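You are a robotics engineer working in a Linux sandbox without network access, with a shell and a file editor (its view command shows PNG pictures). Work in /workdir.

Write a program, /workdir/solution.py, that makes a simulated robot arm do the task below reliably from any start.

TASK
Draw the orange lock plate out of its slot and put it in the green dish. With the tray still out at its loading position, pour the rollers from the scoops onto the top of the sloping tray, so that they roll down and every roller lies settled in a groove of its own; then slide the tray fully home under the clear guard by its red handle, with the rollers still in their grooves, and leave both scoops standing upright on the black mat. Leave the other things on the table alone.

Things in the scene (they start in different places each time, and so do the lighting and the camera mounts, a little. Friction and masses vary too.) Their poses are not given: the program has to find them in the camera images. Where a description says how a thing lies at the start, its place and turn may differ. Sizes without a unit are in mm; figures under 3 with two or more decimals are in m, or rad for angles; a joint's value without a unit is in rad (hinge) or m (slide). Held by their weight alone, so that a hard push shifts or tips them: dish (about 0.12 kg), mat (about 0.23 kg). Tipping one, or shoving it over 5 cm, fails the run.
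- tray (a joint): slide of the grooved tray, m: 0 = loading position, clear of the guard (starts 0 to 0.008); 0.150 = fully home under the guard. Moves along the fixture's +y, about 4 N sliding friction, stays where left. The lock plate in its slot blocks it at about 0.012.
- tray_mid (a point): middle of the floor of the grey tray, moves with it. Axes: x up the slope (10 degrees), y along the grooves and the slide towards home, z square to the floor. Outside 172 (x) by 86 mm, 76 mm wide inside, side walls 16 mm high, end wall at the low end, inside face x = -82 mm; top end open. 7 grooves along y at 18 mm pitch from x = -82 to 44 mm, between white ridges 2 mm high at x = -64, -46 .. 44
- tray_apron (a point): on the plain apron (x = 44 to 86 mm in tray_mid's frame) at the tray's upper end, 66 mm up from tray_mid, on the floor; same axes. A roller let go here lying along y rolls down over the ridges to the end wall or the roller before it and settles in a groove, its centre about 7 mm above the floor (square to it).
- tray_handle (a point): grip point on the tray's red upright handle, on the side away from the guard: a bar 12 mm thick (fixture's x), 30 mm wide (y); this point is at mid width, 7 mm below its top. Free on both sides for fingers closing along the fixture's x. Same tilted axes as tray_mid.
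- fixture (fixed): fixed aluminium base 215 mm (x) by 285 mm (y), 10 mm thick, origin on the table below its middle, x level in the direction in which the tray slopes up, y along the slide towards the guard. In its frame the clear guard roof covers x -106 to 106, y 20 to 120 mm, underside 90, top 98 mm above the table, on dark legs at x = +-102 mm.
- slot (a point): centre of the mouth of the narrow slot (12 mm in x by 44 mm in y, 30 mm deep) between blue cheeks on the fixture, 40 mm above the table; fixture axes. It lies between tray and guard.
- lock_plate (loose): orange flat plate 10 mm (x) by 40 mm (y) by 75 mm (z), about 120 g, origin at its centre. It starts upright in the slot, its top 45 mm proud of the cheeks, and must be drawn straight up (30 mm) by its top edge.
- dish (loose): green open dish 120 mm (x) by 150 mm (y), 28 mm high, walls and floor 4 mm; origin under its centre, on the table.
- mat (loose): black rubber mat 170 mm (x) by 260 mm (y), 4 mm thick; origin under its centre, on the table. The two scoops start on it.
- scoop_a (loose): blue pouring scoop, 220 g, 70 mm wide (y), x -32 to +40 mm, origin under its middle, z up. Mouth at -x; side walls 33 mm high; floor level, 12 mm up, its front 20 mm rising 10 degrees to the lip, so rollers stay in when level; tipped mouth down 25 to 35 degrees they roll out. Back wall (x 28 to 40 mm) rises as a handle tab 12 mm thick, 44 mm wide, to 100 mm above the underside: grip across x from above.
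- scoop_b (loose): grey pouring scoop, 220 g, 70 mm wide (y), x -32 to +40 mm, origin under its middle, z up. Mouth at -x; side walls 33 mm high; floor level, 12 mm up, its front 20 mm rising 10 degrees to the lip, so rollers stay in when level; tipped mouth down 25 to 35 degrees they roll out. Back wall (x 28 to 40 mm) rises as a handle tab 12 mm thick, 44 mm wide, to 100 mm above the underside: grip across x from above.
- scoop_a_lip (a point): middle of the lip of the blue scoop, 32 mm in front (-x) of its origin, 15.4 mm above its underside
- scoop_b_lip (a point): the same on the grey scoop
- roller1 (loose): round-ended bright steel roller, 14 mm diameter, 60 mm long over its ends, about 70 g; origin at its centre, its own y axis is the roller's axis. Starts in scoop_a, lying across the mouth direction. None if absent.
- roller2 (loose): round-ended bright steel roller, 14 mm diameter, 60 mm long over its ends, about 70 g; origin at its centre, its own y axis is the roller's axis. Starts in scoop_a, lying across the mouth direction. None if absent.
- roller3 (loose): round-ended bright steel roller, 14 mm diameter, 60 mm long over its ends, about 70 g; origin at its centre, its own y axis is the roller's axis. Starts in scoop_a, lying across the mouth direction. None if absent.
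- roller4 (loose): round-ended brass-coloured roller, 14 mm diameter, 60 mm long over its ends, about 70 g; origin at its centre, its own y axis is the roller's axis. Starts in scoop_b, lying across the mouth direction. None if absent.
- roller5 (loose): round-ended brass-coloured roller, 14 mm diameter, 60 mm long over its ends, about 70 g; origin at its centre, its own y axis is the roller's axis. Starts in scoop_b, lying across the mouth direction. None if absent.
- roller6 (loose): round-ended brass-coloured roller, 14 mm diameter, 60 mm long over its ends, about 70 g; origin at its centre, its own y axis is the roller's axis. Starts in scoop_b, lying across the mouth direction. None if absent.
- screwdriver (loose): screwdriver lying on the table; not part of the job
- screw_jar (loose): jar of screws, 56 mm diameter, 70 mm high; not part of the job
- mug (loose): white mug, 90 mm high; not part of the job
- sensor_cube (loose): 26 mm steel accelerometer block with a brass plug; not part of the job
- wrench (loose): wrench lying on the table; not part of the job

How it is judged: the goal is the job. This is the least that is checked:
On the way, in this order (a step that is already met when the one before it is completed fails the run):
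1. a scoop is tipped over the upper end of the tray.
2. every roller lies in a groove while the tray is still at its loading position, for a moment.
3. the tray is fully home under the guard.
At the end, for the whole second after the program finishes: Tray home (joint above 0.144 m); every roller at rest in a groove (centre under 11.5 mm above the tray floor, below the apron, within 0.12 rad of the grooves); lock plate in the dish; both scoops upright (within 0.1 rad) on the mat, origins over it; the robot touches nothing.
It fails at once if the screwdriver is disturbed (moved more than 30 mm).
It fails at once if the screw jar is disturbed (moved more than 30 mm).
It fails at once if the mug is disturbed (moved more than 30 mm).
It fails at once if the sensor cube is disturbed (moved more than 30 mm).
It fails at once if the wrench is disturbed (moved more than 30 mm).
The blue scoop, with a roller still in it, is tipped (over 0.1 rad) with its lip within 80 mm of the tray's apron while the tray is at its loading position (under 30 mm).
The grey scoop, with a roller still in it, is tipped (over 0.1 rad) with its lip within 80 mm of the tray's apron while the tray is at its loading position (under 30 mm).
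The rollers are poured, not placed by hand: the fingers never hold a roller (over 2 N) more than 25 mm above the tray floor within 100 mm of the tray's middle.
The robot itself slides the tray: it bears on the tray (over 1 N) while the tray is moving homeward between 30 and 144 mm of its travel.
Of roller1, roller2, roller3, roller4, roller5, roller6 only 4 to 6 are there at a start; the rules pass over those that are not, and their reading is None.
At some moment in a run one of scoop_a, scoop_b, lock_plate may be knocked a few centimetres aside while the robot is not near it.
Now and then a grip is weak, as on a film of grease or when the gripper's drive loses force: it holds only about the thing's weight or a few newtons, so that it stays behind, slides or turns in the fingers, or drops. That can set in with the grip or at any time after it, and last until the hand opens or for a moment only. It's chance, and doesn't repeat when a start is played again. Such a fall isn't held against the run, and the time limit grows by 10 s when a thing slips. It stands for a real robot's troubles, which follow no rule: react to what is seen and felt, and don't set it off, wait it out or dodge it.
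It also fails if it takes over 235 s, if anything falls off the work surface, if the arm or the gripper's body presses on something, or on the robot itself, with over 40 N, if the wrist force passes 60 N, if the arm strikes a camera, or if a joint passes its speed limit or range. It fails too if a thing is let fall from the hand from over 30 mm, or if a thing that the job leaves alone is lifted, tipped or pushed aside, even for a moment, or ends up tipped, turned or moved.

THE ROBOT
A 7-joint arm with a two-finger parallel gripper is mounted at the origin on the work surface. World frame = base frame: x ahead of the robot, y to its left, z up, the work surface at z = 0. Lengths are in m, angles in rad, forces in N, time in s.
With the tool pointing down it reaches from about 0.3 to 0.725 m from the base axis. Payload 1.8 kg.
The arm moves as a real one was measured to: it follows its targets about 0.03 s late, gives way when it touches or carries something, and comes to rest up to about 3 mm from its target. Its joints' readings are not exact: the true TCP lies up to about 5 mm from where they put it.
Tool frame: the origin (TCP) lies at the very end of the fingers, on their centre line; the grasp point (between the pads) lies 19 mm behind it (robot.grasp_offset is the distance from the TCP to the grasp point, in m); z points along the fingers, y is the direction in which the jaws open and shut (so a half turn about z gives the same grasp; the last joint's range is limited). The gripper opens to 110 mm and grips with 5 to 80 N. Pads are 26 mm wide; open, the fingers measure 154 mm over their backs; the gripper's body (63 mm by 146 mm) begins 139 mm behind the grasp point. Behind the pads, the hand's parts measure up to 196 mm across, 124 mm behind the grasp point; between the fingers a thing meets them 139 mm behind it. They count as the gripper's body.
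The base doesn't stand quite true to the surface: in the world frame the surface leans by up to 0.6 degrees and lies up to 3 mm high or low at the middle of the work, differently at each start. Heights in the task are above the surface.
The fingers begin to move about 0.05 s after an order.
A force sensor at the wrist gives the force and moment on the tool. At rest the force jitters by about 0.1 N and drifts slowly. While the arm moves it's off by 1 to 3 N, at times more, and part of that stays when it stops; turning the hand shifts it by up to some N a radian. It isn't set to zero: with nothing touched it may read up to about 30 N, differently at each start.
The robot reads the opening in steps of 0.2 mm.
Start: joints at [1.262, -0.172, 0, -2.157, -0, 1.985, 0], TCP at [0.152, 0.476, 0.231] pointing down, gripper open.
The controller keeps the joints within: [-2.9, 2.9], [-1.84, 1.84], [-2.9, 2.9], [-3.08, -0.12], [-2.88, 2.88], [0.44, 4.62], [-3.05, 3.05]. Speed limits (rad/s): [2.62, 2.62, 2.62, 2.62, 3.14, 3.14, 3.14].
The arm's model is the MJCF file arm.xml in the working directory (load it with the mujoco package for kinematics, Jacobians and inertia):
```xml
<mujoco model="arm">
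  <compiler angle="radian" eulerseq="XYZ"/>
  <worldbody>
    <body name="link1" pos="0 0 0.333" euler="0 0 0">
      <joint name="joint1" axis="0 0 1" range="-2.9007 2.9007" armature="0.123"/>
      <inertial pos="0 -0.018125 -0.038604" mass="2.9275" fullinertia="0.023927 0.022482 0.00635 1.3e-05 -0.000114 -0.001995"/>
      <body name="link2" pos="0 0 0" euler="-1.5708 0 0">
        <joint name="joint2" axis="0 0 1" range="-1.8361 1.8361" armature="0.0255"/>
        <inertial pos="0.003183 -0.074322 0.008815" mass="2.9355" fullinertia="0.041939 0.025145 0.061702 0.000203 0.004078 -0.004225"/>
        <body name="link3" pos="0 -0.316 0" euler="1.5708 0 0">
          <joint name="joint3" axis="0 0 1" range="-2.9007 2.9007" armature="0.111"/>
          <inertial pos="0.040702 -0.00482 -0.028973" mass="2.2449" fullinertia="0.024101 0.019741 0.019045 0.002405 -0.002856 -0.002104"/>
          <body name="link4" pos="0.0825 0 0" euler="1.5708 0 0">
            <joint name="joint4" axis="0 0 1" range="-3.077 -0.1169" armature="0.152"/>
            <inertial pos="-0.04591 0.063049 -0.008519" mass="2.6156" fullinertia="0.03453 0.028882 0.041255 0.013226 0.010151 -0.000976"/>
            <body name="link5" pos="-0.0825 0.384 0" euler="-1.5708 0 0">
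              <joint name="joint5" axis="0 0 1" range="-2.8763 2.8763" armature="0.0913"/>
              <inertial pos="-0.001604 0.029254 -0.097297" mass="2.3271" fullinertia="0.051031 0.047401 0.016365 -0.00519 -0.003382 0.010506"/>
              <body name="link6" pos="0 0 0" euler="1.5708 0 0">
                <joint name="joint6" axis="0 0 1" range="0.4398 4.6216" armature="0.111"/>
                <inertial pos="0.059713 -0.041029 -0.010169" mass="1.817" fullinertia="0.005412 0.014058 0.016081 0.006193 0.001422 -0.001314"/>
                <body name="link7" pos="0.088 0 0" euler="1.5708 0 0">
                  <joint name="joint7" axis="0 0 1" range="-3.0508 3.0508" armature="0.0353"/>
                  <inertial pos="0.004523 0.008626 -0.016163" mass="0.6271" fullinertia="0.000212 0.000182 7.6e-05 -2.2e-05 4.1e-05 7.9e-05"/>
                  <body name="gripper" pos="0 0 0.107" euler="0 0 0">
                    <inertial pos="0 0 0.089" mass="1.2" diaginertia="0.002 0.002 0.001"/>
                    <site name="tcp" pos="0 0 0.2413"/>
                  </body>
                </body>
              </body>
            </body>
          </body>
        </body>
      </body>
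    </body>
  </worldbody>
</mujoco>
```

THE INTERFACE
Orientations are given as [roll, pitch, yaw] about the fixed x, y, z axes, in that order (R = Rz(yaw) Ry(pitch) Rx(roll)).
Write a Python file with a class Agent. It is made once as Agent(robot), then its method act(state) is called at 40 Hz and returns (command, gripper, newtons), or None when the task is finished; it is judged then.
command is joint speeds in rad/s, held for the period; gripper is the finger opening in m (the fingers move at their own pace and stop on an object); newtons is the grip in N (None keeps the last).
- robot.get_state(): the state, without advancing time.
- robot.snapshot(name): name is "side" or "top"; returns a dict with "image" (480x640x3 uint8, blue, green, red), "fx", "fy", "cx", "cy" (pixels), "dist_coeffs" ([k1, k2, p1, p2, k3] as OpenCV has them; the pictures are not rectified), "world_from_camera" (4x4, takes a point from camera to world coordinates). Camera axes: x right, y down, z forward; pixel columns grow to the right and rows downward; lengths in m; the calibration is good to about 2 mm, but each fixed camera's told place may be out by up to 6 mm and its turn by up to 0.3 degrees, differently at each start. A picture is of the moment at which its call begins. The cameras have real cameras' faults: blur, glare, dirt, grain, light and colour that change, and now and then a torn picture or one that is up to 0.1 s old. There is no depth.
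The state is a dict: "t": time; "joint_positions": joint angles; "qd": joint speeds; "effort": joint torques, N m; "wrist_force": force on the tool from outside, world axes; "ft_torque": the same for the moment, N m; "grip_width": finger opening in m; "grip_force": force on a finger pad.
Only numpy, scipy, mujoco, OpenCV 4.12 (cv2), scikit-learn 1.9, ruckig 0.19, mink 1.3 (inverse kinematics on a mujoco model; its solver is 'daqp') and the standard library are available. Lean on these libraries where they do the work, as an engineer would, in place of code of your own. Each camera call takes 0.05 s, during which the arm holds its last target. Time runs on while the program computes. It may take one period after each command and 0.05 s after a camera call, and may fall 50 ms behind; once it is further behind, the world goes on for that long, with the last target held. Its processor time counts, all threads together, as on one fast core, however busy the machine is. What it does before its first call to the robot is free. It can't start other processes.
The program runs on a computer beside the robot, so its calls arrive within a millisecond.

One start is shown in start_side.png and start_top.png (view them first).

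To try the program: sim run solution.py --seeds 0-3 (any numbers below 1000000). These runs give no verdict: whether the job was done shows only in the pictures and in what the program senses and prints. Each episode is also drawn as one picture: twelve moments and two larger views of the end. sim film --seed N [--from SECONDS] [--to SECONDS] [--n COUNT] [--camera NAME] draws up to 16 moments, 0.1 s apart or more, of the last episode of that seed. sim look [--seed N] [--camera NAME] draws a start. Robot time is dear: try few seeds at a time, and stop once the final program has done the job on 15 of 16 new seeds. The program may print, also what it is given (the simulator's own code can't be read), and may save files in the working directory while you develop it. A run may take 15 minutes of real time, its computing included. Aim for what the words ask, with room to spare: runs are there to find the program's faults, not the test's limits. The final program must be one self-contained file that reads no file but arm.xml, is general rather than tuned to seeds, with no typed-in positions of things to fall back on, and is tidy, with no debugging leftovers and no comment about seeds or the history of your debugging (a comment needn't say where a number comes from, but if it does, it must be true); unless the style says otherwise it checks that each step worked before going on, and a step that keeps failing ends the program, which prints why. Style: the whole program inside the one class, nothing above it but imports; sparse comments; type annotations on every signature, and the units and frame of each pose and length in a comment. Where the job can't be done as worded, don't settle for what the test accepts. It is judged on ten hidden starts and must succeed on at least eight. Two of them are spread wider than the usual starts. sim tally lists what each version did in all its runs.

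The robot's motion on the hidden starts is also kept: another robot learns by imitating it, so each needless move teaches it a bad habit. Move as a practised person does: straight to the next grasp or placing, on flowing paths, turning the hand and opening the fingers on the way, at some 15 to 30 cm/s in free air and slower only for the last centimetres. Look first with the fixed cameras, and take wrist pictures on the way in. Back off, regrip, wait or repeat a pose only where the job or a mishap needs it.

View /workdir/start_side.png

View /workdir/start_top.png

```bash
cd /workdir; ls -la; sim --help; sim run --help; sim look --help; nproc; python -V
```

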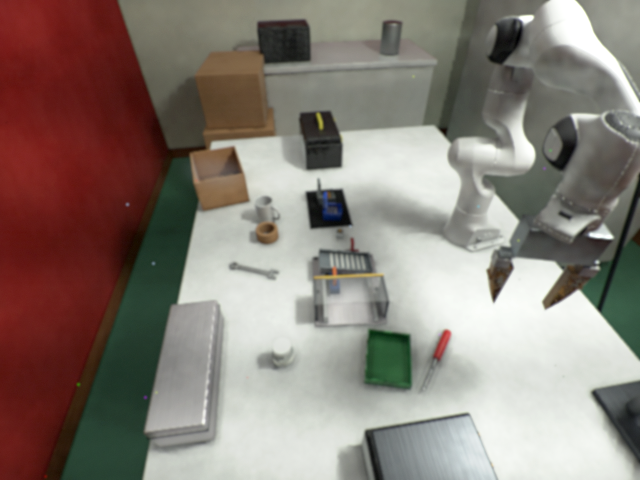

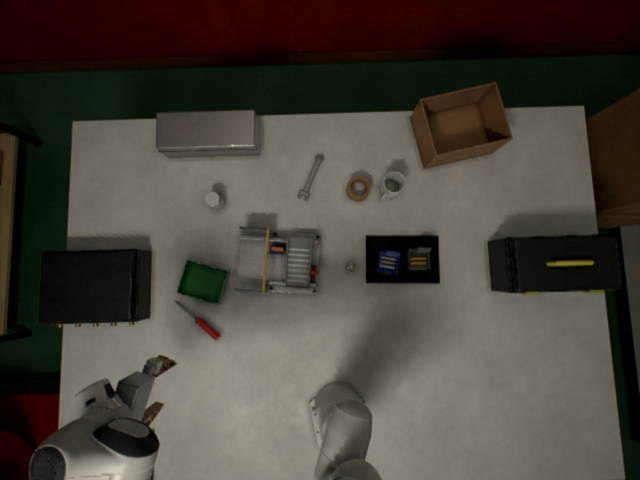

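```text
total 668
drwxr-xr-x  3 agent agent   4096 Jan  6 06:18 .
drwxr-xr-x 23 root  root    4096 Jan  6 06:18 ..
-rw-r--r--  1 agent agent   2519 Jan  1  1970 arm.xml
drwxr-xr-x  2 agent agent   4096 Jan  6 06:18 pics
-rw-r--r--  1 agent agent 350688 Jan  1  1970 start_side.png
-rw-r--r--  1 agent agent 311979 Jan  1  1970 start_top.png
usage: sim [-h] {run,look,film,tally} ...

positional arguments:
  {run,look,film,tally}

options:
  -h, --help            show this help message and exit
usage: sim run [-h] [--seeds SEEDS] [--film] program

positional arguments:
  program

options:
  -h, --help     show this help message and exit
  --seeds SEEDS
  --film
usage: sim look [-h] [--seed SEED] [--camera CAMERA]

options:
  -h, --help       show this help message and exit
  --seed SEED
  --camera CAMERA
4
Python 3.13.15
```

```bash
cd /workdir; ls pics; mkdir -p dev; cat > dev/grab.py <<'E'
import numpy as np, pickle, time, os
class Agent:
    def __init__(s, robot):
        s.r=robot
        print([a for a in dir(robot) if not a.startswith('_')], robot.grasp_offset)
        d={'top':[], 'side':[]}
        for i in range(6):
            for c in d: d[c].append(robot.snapshot(c))
        st=robot.get_state()
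        n=len([f for f in os.listdir('/workdir/dev') if f.startswith('g_')])
        h=int(abs(d['top'][0]['world_from_camera'][0,3])*1e7)
        pickle.dump(d,open(f'/workdir/dev/g_{h}.pkl','wb'))
        print(h, st)
        for c in d: print({k:v for k,v in d[c][0].items() if k!='image'})
    def act(s,st): return None
E
time sim run dev/grab.py --seeds 0-1; ls . dev pics; sim film --help
```

```text
seed 0: ran (2.07 s, 0.17 s of it while the program computed)
  peaks (forces smoothed over 0.04 s; joint_speed as a share of its limit): {'wrist_N': 0.05, 'joint_speed': 0.0}
  printed:
    ['MotionError', 'get_state', 'grasp_offset', 'snapshot'] 0.0189
    4483685 {'t': 0.775, 'joint_positions': array([ 1.26202291e+00, -1.72806196e-01, -1.79350032e-05, -2.15931063e+00,
           -2.97483126e-05,  1.98440432e+00, -2.82368012e-05]), 'qd': array([ 0.00019927,  0.00012206, -0.00054331, -0.00117735, -0.00089092,
           -0.00050007, -0.00010045]), 'effort': array([ -0.05334982, -27.52106674,  -0.22742924,  26.10691979,
             0.70977734,   3.02682628,  -0.07358305]), 'wrist_force': array([  6.55625303,  12.85392479, -21.62949245]), 'ft_torque': array([ 0.32732189, -0.39687528, -0.13883766]), 'grip_force': 0.0, 'grip_width': 0.110532}
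    {'fx': 346.98, 'fy': 346.98, 'cx': 322.05333333333334, 'cy': 235.42, 'dist_coeffs': array([0., 0., 0., 0., 0.]), 'world_from_camera': array([[-0.00734634, -0.99559428,  0.09347756,  0.44836853],
           [-0.99996691,  0.00764087,  0.0027933 ,  0.03353233],
           [-0.00349525, -0.09345395, -0.99561747,  1.21667116],
           [ 0.        ,  0.        ,  0.        ,  1.        ]])}
    {'fx': 334.2857142857143, 'fy': 334.2857142857143, 'cx': 321.5, 'cy': 245.49999999999997, 'dist_coeffs': array([-0.0298,  0.    ,  0.    ,  0.    ,  0.    ]), 'world_from_camera': array([[-0.99386671,  0.06140833, -0.0919673 ,  0.66098973],
           [ 0.10925984,  0.67363337, -0.73094484,  0.8725053 ],
           [ 0.01706614, -0.73651008, -0.67621125,  0.85096553],
           [ 0.        ,  0.        ,  0.        ,  1.        ]])}
seed 1: ran (2.03 s, 0.13 s of it while the program computed)
  peaks (forces smoothed over 0.04 s; joint_speed as a share of its limit): {'wrist_N': 0.03, 'joint_speed': 0.0}
  printed:
    ['MotionError', 'get_state', 'grasp_offset', 'snapshot'] 0.0189
    4408869 {'t': 0.7333, 'joint_positions': array([ 1.26197947e+00, -1.72829619e-01,  1.40686690e-05, -2.15932451e+00,
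           -4.66155682e-05,  1.98440751e+00, -1.42645327e-05]), 'qd': array([-1.78017730e-04,  3.88162493e-04, -1.11124696e-05,  7.20816540e-04,
           -1.62276434e-04, -1.42141161e-04, -3.79165064e-04]), 'effort': array([ -0.21286976, -27.27696212,  -0.41918793,  26.15547361,
             0.70628602,   3.05319041,  -0.07902751]), 'wrist_force': array([  1.97140828, -12.10319856,  -5.57197679]), 'ft_torque': array([-0.13016384,  0.03913467, -0.14824453]), 'grip_force': 0.0, 'grip_width': 0.110532}
    {'fx': 346.98, 'fy': 346.98, 'cx': 322.05333333333334, 'cy': 235.42, 'dist_coeffs': array([0., 0., 0., 0., 0.]), 'world_from_camera': array([[-2.01162266e-02, -9.95278958e-01,  9.49480545e-02,
             4.40886966e-01],
           [-9.99795495e-01,  2.02223573e-02,  1.55600327e-04,
             5.15543862e-02],
           [-2.07493922e-03, -9.49255071e-02, -9.95482216e-01,
             1.23589710e+00],
           [ 0.00000000e+00,  0.00000000e+00,  0.00000000e+00,
             1.00000000e+00]])}
    {'fx': 334.2857142857143, 'fy': 334.2857142857143, 'cx': 321.5, 'cy': 245.49999999999997, 'dist_coeffs': array([-0.0298,  0.    ,  0.    ,  0.    ,  0.    ]), 'world_from_camera': array([[-0.9897707 ,  0.10208281, -0.09966477,  0.66751111],
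           [ 0.14244862,  0.66845858, -0.72998049,  0.89202804],
           [-0.00789669, -0.73671041, -0.67616227,  0.85656926],
           [ 0.        ,  0.        ,  0.        ,  1.        ]])}
2 run
.:
arm.xml
dev
pics
start_side.png
start_top.png

dev:
g_4408869.pkl
g_4483685.pkl
grab.py

pics:
usage: sim film [-h] [--seed SEED] [--from START] [--to STOP] [--n N]
                [--camera CAMERA]

options:
  -h, --help       show this help message and exit
  --seed SEED
  --from START
  --to STOP
  --n N
  --camera CAMERA

real	0m45.384s
user	0m0.059s
sys	0m0.061s
```

```bash
cd /workdir; sed -i "s/^        for c in d: print.*//; s/print(h, st)/print(h)/; /dir(robot)/d" dev/grab.py; time sim run dev/grab.py --seeds 2-11 | grep -v peaks; sim look --seed 0 --camera foo; ls -R .
```

```text
seed 2: ran (1.97 s, 0.07 s of it while the program computed)
  printed:
    4399003
seed 3: ran (1.9 s)
  printed:
    4428080
seed 4: ran (1.9 s)
  printed:
    4389993
seed 5: ran (1.95 s, 0.05 s of it while the program computed)
  printed:
    4408323
seed 6: ran (2.02 s, 0.12 s of it while the program computed)
  printed:
    4765400
seed 7: ran (1.9 s)
  printed:
    4217354
seed 8: ran (2.04 s, 0.14 s of it while the program computed)
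  printed:
    4668896
seed 9: ran (2.05 s, 0.15 s of it while the program computed)
  printed:
    4493541
seed 10: ran (2.07 s, 0.17 s of it while the program computed)
  printed:
    4759346
seed 11: ran (1.9 s)
  printed:
    4327810
10 run
.:
arm.xml
dev
pics
start_side.png
start_top.png

./dev:
g_4217354.pkl
g_4327810.pkl
g_4389993.pkl
g_4399003.pkl
g_4408323.pkl
g_4408869.pkl
g_4428080.pkl
g_4483685.pkl
g_4493541.pkl
g_4668896.pkl
g_4759346.pkl
g_4765400.pkl
grab.py

./pics:

real	1m24.683s
user	0m0.042s
sys	0m0.016s
refused: cameras: side, top
```

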